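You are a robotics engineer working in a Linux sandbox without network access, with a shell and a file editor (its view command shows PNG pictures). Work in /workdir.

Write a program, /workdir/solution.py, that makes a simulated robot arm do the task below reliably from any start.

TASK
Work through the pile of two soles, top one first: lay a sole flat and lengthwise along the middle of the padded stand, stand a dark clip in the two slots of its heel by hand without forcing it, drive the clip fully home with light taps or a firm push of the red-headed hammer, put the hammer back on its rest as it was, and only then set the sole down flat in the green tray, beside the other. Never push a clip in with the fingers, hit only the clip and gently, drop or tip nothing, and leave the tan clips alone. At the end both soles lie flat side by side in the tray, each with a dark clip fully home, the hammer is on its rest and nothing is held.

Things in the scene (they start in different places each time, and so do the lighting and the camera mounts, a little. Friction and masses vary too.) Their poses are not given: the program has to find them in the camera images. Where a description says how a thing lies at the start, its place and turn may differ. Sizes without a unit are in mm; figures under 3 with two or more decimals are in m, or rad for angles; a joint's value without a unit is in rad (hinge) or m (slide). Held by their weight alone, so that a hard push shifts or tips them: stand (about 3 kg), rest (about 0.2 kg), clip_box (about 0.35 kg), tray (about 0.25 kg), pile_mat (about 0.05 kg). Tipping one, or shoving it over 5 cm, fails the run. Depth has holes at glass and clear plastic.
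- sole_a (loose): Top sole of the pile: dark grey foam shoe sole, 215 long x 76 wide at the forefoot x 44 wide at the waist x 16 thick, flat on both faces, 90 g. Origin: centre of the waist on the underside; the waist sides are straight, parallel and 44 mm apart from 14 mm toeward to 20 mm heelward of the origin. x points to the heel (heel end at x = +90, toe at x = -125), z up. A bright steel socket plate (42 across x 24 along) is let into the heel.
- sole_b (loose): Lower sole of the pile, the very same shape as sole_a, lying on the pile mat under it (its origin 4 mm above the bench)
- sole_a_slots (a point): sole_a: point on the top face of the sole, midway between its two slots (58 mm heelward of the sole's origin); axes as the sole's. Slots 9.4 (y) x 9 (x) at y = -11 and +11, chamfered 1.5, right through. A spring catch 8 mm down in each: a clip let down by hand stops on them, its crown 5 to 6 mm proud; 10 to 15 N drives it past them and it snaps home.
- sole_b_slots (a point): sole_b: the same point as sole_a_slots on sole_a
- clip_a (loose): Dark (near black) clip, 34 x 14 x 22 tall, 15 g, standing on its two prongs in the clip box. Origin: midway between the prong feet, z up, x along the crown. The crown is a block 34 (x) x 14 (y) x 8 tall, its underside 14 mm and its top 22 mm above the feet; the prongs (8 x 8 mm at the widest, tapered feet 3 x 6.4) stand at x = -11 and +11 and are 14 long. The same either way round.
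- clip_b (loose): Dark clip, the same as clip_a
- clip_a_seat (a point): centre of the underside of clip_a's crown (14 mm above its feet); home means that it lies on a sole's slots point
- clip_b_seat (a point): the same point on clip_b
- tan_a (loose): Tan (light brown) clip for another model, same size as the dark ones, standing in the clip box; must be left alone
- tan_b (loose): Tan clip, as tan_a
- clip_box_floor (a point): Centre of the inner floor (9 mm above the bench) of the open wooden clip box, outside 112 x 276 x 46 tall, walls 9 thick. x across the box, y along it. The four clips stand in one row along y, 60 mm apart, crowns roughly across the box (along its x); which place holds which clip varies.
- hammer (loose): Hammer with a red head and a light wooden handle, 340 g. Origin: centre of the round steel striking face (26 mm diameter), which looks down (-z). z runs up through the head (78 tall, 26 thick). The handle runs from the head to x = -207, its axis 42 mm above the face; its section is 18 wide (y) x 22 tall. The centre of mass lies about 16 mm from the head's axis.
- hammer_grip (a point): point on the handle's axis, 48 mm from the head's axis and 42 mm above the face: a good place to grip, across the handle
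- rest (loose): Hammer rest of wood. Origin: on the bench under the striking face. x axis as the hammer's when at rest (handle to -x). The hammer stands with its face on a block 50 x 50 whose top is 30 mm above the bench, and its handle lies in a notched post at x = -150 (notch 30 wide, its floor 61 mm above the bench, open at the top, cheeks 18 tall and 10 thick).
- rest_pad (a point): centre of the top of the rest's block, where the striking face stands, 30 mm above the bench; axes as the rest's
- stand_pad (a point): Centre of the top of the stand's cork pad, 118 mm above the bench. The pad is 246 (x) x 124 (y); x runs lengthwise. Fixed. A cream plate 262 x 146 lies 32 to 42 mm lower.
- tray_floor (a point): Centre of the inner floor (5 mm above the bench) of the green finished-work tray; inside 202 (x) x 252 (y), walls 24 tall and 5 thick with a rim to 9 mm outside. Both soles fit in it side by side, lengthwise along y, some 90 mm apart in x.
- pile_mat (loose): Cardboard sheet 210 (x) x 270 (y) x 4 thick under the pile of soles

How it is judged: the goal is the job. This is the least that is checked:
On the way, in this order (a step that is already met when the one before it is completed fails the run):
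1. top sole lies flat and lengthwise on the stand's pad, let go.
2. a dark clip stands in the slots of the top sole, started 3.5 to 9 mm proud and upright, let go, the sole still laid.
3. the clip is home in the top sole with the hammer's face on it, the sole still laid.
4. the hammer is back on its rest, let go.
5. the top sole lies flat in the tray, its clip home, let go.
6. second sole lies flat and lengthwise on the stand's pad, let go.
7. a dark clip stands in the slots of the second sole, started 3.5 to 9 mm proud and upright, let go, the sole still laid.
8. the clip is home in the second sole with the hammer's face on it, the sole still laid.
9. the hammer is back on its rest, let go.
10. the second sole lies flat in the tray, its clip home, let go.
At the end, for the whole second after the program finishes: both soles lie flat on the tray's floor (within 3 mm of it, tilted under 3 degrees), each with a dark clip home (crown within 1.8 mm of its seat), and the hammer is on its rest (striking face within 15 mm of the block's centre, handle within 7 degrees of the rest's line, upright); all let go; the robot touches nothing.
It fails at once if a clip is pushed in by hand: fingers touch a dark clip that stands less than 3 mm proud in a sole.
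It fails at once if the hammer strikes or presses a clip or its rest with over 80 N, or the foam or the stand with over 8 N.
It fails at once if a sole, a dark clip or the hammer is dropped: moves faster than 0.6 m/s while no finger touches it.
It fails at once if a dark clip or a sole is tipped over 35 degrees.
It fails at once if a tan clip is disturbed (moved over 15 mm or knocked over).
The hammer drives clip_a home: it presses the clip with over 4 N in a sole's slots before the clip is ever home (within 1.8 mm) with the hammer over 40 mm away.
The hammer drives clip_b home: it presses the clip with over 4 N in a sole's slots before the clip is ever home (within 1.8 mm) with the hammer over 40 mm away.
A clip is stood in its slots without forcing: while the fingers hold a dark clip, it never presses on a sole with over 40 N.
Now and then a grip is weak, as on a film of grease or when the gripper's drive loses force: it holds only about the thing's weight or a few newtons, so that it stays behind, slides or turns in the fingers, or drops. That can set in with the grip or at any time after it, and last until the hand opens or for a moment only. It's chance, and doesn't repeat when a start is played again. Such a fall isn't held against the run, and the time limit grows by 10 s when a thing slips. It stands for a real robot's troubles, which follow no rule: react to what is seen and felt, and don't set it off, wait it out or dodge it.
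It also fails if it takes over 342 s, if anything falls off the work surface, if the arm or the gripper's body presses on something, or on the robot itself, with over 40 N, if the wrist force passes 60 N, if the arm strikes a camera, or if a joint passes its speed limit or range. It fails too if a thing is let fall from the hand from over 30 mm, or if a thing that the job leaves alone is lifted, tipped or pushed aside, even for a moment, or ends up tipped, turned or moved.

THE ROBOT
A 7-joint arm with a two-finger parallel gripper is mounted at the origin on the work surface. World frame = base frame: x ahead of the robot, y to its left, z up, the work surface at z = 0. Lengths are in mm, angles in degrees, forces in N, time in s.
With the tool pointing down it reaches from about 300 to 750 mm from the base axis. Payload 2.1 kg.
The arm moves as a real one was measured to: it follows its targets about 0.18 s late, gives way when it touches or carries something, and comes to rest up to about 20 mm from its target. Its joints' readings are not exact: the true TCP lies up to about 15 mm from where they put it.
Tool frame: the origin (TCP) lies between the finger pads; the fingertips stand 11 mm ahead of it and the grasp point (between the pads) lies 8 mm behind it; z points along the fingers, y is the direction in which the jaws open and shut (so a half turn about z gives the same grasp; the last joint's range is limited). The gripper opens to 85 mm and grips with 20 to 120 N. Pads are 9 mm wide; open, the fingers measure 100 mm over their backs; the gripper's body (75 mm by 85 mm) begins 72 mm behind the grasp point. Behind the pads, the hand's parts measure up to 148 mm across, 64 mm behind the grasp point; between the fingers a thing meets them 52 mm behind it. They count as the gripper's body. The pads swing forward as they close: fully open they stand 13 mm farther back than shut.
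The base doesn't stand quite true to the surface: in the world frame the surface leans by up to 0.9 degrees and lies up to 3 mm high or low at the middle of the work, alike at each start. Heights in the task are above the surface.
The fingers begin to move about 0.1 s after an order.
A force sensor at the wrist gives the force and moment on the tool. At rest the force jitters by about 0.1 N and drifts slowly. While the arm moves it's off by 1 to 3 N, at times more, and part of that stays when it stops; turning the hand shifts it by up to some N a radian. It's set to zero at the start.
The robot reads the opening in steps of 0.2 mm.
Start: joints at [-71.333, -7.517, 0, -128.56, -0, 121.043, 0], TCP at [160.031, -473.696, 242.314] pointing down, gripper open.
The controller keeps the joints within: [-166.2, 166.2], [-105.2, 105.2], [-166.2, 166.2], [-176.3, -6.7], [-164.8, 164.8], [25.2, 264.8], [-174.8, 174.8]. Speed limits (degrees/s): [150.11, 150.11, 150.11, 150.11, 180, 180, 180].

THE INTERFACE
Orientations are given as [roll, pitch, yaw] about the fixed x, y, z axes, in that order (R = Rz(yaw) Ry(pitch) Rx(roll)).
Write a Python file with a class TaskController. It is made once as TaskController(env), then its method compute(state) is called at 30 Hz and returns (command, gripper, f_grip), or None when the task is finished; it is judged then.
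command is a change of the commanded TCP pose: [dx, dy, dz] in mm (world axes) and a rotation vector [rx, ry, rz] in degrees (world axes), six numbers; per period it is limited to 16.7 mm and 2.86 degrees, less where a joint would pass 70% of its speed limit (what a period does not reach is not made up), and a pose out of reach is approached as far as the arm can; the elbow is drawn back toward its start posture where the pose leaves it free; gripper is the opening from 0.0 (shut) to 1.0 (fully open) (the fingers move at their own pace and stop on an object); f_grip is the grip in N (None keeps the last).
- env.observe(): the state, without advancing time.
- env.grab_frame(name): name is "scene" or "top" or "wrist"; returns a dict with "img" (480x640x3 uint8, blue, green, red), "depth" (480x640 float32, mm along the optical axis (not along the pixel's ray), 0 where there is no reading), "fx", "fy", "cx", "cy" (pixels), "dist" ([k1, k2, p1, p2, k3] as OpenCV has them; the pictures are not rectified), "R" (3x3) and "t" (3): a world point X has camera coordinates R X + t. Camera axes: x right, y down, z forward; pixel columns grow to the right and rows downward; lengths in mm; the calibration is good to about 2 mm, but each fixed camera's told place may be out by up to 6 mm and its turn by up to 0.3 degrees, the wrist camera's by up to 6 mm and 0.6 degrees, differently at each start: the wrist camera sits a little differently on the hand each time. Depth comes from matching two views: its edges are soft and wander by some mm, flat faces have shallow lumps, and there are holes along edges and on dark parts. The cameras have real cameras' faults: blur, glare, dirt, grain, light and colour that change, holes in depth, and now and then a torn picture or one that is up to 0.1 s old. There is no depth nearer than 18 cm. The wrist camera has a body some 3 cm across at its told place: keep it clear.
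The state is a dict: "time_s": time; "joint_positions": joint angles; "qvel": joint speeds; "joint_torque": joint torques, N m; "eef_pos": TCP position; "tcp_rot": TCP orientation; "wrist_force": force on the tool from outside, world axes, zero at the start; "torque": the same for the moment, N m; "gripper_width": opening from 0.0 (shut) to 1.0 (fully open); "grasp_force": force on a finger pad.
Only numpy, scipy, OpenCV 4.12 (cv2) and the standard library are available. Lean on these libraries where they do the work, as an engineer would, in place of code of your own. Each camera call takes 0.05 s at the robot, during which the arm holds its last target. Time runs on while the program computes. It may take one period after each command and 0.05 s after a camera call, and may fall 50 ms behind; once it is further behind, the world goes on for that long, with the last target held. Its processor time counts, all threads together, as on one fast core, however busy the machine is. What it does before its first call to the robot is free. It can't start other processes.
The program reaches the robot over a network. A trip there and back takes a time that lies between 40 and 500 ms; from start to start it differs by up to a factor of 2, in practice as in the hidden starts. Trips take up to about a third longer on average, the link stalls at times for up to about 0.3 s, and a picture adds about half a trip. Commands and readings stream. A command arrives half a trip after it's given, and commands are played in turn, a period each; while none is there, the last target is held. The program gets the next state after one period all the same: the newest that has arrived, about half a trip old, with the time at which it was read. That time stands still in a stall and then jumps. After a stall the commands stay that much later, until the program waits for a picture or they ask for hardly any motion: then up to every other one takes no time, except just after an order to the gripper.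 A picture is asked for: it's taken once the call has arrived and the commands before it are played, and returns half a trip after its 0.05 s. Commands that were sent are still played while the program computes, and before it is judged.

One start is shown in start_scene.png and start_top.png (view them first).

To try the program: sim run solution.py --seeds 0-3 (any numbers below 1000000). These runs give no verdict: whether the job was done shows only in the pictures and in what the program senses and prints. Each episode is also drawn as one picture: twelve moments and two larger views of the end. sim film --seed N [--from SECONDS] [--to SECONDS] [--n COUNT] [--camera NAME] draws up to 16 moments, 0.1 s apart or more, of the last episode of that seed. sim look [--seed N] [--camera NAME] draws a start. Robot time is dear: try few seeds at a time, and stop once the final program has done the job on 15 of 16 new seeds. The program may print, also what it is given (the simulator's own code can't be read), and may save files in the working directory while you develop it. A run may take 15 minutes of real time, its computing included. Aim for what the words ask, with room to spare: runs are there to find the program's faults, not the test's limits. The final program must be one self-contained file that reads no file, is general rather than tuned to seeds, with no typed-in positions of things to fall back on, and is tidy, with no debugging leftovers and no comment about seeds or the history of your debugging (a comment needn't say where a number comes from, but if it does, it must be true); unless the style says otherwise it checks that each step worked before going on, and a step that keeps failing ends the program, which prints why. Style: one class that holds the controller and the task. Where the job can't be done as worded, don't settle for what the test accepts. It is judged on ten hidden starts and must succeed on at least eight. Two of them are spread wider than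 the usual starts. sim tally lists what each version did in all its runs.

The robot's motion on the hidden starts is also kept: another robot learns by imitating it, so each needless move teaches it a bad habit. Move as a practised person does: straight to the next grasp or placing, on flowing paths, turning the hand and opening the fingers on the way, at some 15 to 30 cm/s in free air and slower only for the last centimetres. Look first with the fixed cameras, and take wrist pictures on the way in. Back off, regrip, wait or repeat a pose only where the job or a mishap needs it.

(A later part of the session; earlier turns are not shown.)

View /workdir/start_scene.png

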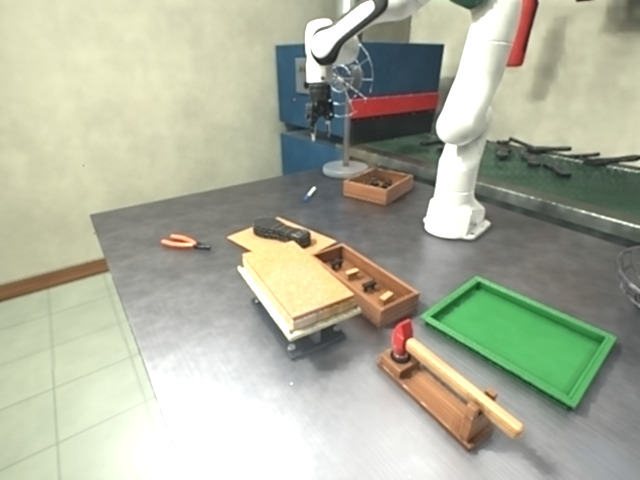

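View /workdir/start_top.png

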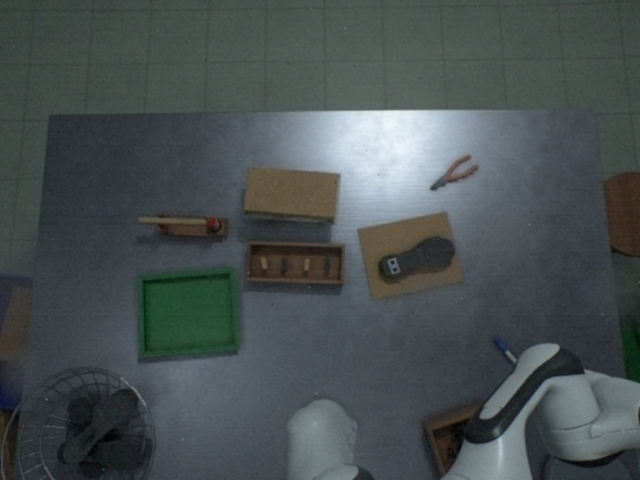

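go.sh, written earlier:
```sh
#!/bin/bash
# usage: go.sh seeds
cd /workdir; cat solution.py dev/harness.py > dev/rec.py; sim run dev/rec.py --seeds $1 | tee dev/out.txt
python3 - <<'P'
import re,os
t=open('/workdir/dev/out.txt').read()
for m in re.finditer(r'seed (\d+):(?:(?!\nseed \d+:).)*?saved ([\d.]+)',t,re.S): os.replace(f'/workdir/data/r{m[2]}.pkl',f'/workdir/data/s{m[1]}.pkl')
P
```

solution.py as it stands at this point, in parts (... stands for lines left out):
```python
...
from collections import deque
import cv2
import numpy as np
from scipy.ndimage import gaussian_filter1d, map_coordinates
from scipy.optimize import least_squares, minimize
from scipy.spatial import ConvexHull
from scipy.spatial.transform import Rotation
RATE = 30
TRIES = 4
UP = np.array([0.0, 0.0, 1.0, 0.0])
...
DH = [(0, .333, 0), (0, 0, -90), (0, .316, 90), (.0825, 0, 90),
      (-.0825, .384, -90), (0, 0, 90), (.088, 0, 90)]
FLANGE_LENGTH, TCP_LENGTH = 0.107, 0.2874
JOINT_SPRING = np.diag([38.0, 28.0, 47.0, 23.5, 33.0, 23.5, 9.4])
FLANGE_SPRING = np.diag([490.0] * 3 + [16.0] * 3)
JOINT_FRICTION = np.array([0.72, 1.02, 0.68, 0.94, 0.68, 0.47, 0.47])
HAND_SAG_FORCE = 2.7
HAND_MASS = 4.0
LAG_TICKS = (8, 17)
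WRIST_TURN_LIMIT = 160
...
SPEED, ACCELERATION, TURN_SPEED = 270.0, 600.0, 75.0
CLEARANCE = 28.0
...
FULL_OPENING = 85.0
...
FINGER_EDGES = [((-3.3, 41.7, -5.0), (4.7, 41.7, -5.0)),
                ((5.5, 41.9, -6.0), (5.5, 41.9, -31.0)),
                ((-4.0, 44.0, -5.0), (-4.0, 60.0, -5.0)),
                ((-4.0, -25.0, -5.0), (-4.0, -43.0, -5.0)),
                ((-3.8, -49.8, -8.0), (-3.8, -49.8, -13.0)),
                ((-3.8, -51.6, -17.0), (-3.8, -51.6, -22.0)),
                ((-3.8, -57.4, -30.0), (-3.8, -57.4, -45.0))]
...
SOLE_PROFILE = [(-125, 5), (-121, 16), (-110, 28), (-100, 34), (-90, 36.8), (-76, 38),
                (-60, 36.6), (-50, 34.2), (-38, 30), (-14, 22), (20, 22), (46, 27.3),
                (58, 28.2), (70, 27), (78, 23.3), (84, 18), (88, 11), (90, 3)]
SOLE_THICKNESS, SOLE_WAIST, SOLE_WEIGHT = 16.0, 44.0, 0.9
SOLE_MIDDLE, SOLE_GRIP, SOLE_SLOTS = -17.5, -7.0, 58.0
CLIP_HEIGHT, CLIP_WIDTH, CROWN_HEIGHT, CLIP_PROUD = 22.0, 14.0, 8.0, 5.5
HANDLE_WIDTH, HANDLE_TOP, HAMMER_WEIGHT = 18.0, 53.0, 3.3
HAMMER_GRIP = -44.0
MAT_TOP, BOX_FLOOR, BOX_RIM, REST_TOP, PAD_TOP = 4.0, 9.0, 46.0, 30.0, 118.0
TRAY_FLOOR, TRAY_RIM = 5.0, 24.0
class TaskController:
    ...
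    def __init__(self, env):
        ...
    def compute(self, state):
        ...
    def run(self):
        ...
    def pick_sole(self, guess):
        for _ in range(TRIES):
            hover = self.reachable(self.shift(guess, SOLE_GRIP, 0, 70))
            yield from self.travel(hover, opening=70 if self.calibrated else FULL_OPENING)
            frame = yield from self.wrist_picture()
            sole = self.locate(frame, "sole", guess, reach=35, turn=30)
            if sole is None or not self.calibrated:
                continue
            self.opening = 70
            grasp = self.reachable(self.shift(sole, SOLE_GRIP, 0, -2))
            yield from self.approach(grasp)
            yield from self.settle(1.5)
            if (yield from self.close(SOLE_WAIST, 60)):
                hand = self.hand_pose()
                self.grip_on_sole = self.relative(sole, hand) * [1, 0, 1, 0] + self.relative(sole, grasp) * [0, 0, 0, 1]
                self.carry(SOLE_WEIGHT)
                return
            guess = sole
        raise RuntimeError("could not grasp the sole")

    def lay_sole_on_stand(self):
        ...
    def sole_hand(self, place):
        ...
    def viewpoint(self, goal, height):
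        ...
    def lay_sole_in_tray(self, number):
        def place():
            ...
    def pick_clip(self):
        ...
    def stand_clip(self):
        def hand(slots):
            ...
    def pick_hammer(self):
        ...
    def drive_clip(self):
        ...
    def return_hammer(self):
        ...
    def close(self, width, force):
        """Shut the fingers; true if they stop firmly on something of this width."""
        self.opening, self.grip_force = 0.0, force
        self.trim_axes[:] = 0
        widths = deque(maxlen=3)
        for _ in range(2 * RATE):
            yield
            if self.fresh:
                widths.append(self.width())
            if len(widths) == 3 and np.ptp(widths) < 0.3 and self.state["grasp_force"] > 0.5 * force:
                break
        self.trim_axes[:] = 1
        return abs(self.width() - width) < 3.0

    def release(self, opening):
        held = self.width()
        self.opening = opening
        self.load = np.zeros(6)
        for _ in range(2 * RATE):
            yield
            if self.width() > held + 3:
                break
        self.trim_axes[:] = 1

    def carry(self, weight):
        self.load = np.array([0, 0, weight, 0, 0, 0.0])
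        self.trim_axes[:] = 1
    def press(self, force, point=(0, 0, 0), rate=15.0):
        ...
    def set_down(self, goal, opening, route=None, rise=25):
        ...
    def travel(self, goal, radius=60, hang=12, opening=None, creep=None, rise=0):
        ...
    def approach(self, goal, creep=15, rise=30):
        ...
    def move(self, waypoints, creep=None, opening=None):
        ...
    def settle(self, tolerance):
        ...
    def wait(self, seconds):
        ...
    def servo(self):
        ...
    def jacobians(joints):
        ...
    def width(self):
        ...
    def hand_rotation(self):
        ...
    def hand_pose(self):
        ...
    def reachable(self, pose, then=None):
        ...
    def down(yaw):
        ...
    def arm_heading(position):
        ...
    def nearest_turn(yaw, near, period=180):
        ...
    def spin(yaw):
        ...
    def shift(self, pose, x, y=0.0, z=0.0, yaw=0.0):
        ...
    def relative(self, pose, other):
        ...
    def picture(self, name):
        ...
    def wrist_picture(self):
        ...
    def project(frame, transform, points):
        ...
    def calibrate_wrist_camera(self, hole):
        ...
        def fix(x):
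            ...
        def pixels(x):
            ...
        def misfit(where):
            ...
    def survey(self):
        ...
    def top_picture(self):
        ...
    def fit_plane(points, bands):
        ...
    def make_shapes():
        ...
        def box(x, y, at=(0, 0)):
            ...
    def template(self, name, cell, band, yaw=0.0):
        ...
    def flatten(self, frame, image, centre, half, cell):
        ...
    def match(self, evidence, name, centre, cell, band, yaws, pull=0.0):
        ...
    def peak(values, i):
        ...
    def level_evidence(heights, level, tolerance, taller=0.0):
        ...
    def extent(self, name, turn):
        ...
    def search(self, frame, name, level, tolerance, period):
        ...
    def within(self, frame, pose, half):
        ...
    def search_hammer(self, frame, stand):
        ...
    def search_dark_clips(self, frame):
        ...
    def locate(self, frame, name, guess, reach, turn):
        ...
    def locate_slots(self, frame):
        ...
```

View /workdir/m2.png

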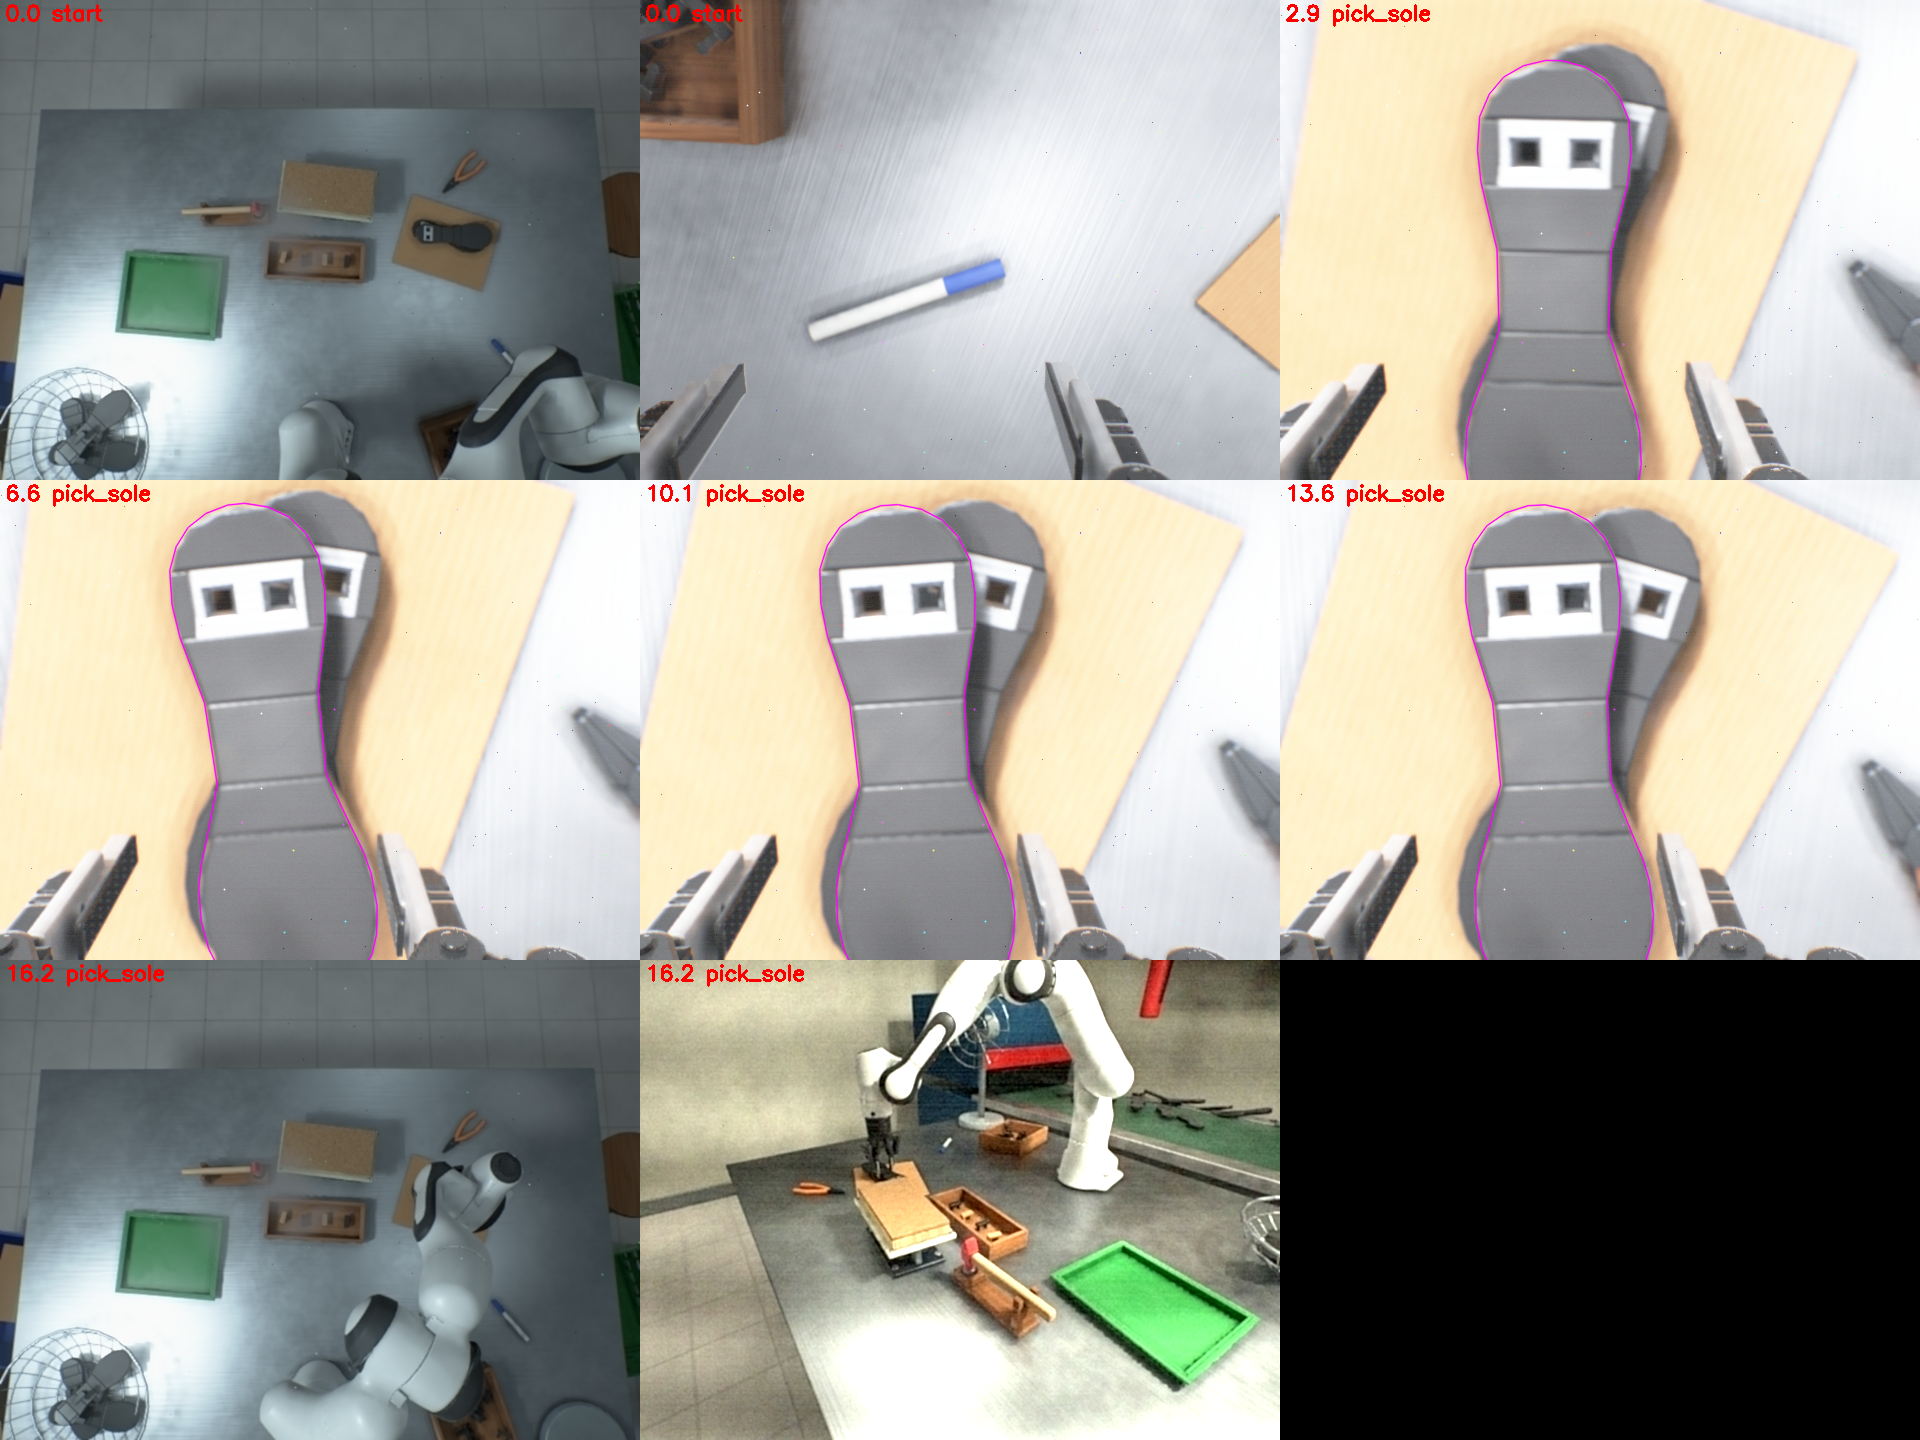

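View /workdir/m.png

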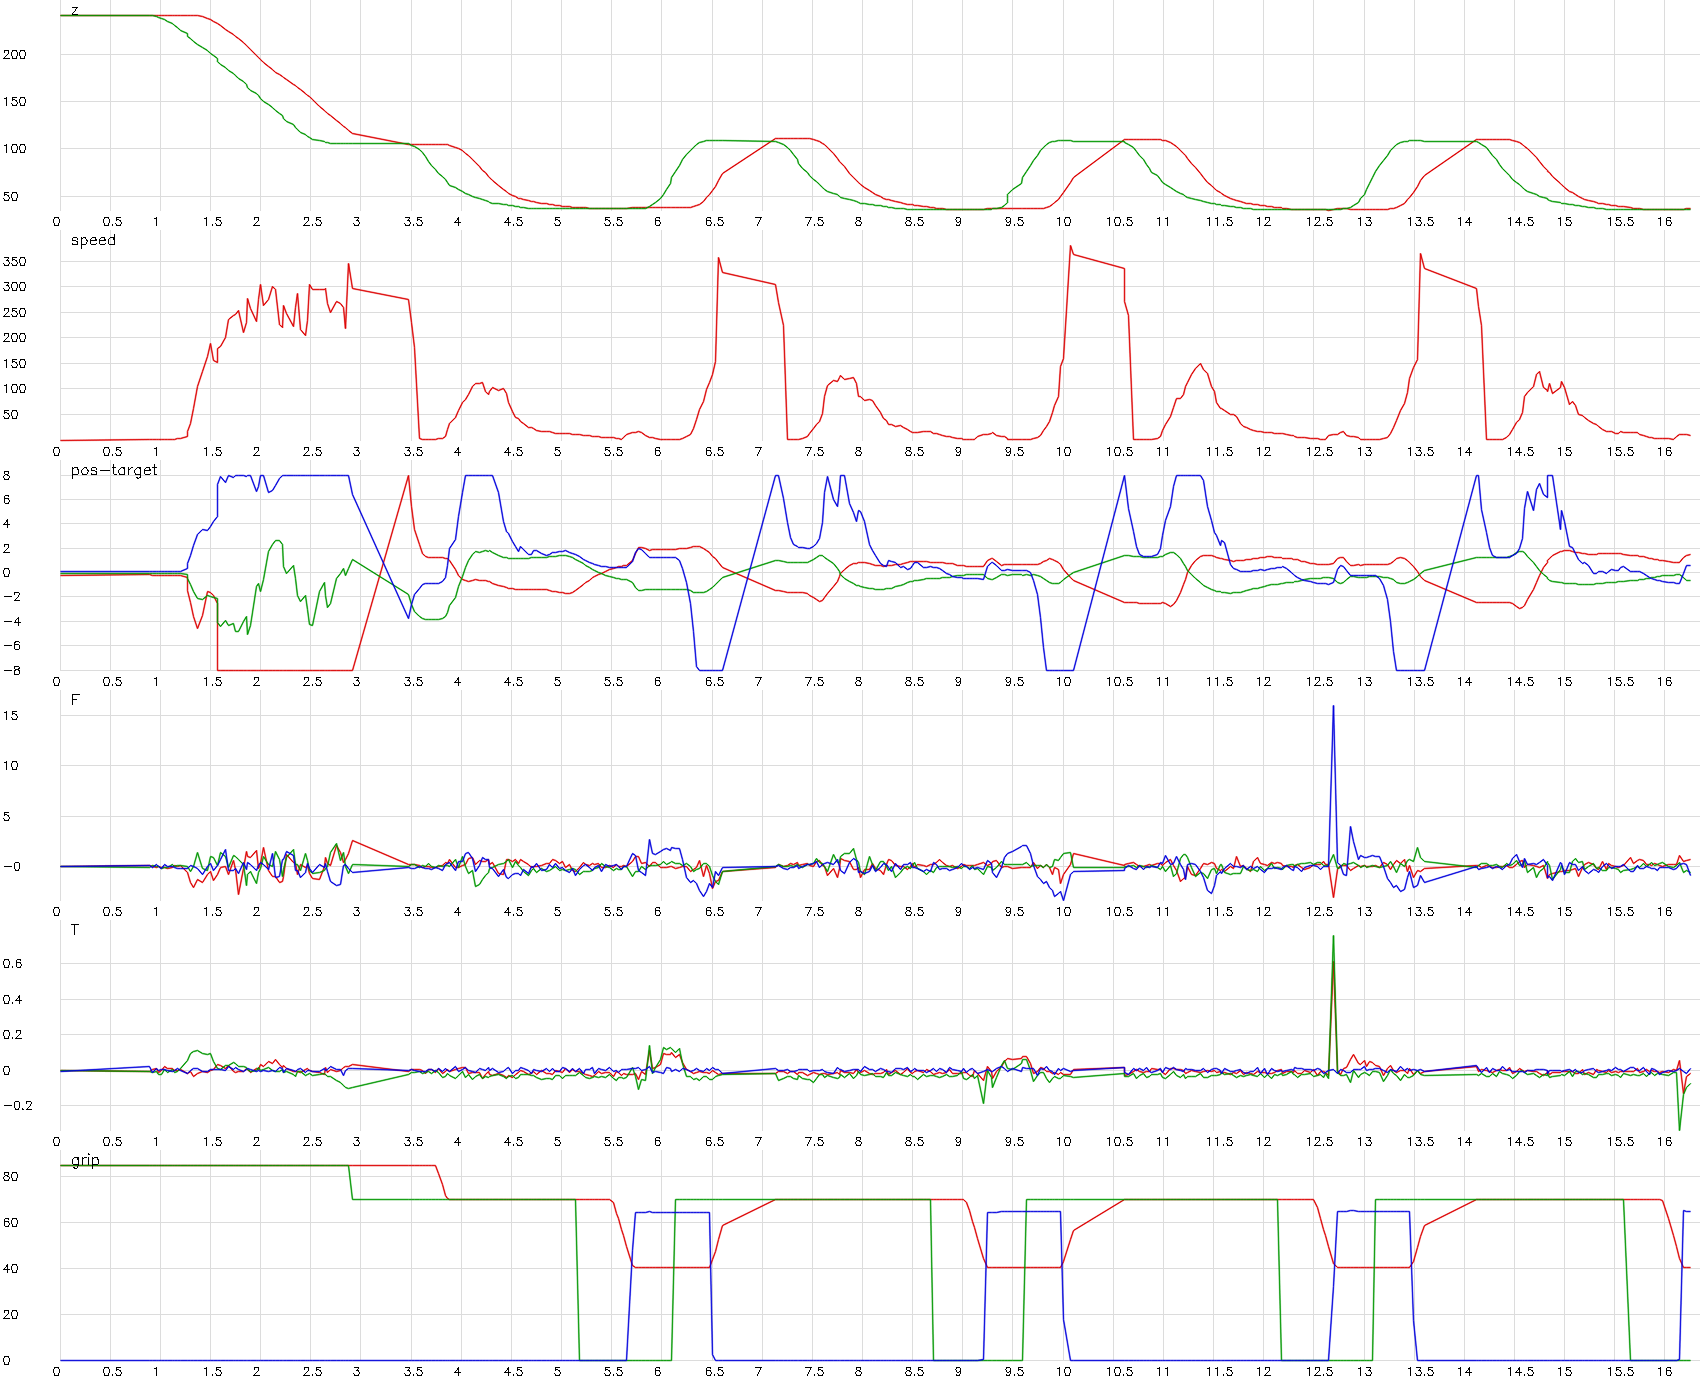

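```bash
cd /workdir; python3 - <<'E'
s=open('solution.py').read()
s=s.replace('''        self.opening, self.grip_force = 0.0, force
''','''        opening, self.opening, self.grip_force = self.opening, 0.0, force
''').replace('''        self.trim_axes[:] = 1
        return abs(self.width() - width) < 3.0
''','''        self.trim_axes[:] = 1
        if -9 < self.width() - width < 3:
            return True
        yield from self.release(opening)
        return False
''').replace("close(SOLE_WAIST, 60)","close(SOLE_WAIST, 45)")
open('solution.py','w').write(s)
E
cd dev; ./go.sh 0; python3 show.py 0
```

View /workdir/m2.png

View /workdir/m.png

```text
seed 0: ran (98.94 s, 1.42 s of it while the program computed)
  peaks (forces smoothed over 0.04 s; joint_speed as a share of its limit): {'wrist_N': 12.47, 'joint_speed': 0.46}
  printed:
    Both soles are in the tray with their clips home.
    saved 19704.62
seed 0 drawn, picture: /workdir/pics/film_23_0.png
1 run
   0.0 == pick_sole
   3.2 locate sole -> [ 525.4  -378.15   38.75   84.77] rel [-11.76   1.67   2.75  -1.18] 0.54 0.98
   5.7 close True 41.13 48.54 err [ 1.97 -1.41  1.84 -0.11]
   5.7 == lay_sole_on_stand
   7.9 locate pad -> [644.89 -36.57 123.65  81.33] rel [-10.41  -4.99   5.65  -1.63] 0.19 0.99
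  10.3 press 2.40 err [ 2.37 -1.07  0.14 -0.04] F [-0.36 -0.42  3.01]
  10.7 == pick_clip
  13.1 locate crown -> [456.85 -84.2   33.32 171.79] rel [-4.05  6.77  2.32 -4.47] 0.82 0.99
  15.6 close True 11.22 39.92 err [ 2.58  0.8   0.61 -0.24]
  16.1 == stand_clip
  18.3 locate sole -> [649.42 -18.59 141.37  82.01] rel [ 0.95 -1.77  1.72  0.67] 0.38 0.96
  18.3 plate [657.92  37.78 141.37  82.01] 0.27 [-0.99 -0.59  0.    0.  ] 123.24 202.63
  20.2 press 3.00 err [-0.34  0.01 -0.55 -0.11] F [-1.21  0.37  2.46]
  20.7 == pick_hammer
  23.1 locate hammer -> [598.87 163.45  89.49 -89.33] rel [ 8.32  3.92  6.49 -0.85] 0.32 0.96
  26.0 close True 13.42 118.15 err [ 0.36  0.72 -1.37  0.03]
  26.6 == drive_clip
  28.8 locate crown -> None rel None 0.23 0.35
  31.7 press 21.00 err [-1.55  0.06 -2.48 -0.04] F [-0.83 -0.33 11.97]
  32.7 press 0.00 err [-1.53  0.08 -2.52 -0.03] F [-1.08 -0.04 12.39]
  32.7 == return_hammer
  35.7 press 4.80 err [ 0.42 -0.58  3.98  0.09] F [-1.02 -0.52  1.75]
  36.2 == pick_sole
  38.5 locate sole -> [651.76 -19.01 140.95  80.98] rel [-0.09 -2.38 -0.42 -1.03] 0.67 0.99
  40.9 close True 41.35 48.47 err [0.94 0.4  0.5  0.02]
  40.9 == lay_sole_in_tray
  43.9 locate tray -> [364.43 417.34  25.61  84.18] rel [-2.36 -0.66  1.61 -1.35] 0.11 0.69
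  46.3 press 2.40 err [ 0.96 -0.34  1.38 -0.01] F [-0.47 -1.64  1.72]
  47.9 locate sole -> [324.61 440.43  25.24  83.55] rel [ 1.43 -3.04  2.63 -0.63] 0.61 0.99
  47.9 == pick_sole
  52.0 locate sole -> [ 533.3  -367.25   23.51   75.78] rel [ -0.33  -5.44   3.51 -10.18] 0.71 0.98
  54.4 close True 41.13 48.19 err [ 1.8  -1.25  1.19  0.06]
  54.4 == lay_sole_on_stand
  56.9 locate pad -> [646.17 -33.46 122.57  81.06] rel [ 3.26 -0.8  -1.08 -0.28] 0.13 0.98
  59.0 press 2.40 err [ 2.45 -0.38  1.65  0.04] F [-1.17 -0.94  3.26]
  59.4 == pick_clip
  61.6 locate crown -> [460.45  37.78  34.12 174.84] rel [-3.7   7.09  3.12 -3.77] 0.84 0.99
  64.9 close True 11.44 39.52 err [ 1.35 -0.58  0.19 -0.1 ]
  65.4 == stand_clip
  67.5 locate sole -> None rel None 0.24 0.56
  68.0 locate sole -> [650.83 -16.45 141.5   81.45] rel [ 0.03 -1.96  2.93  0.39] 0.41 0.96
  68.0 plate [660.12  39.74 141.5   81.45] 0.37 [-1.05 -0.83  0.    0.  ] 131.24 226.12
  70.0 press 3.00 err [-0.61  0.76 -0.6  -0.06] F [-0.94 -0.12  2.56]
  70.4 == pick_hammer
  72.7 locate hammer -> [599.5  164.5   89.49 -89.52] rel [-1.04  0.65 -0.   -0.19] 0.29 0.96
  75.3 close True 13.20 118.32 err [ 0.49  0.43  0.33 -0.05]
  75.9 == drive_clip
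  77.7 locate crown -> None rel None
  80.7 press 21.00 err [-3.26  0.21 -6.66 -0.05] F [-2.54 -0.13 10.86]
  81.7 press 0.00 err [-3.3   0.25 -6.71 -0.05] F [-2.08 -0.06 11.51]
  81.7 == return_hammer
  84.6 press 4.80 err [ 0.16 -0.84  0.23  0.06] F [-0.35 -1.31 -0.27]
  85.1 == pick_sole
  87.4 locate sole -> [652.47 -16.86 140.96  80.62] rel [-0.16 -1.68 -0.54 -0.83] 0.67 0.99
  89.7 close True 41.13 48.95 err [0.89 0.39 0.93 0.02]
  89.7 == lay_sole_in_tray
  92.8 locate tray -> [369.83 418.95  24.38  84.25] rel [ 2.15 -5.21 -1.23  0.07] 0.17 0.64
  95.0 press 2.40 err [ 2.42  1.84  4.42 -0.01] F [-1.23 -2.04  4.14]
  96.6 locate sole -> [421.07 434.93  26.97  83.62] rel [ 3.53 -4.38  5.59 -0.63] 0.61 0.99
  96.6 calib [ 1.88  2.31 -0.51 -0.29] 1.00
```

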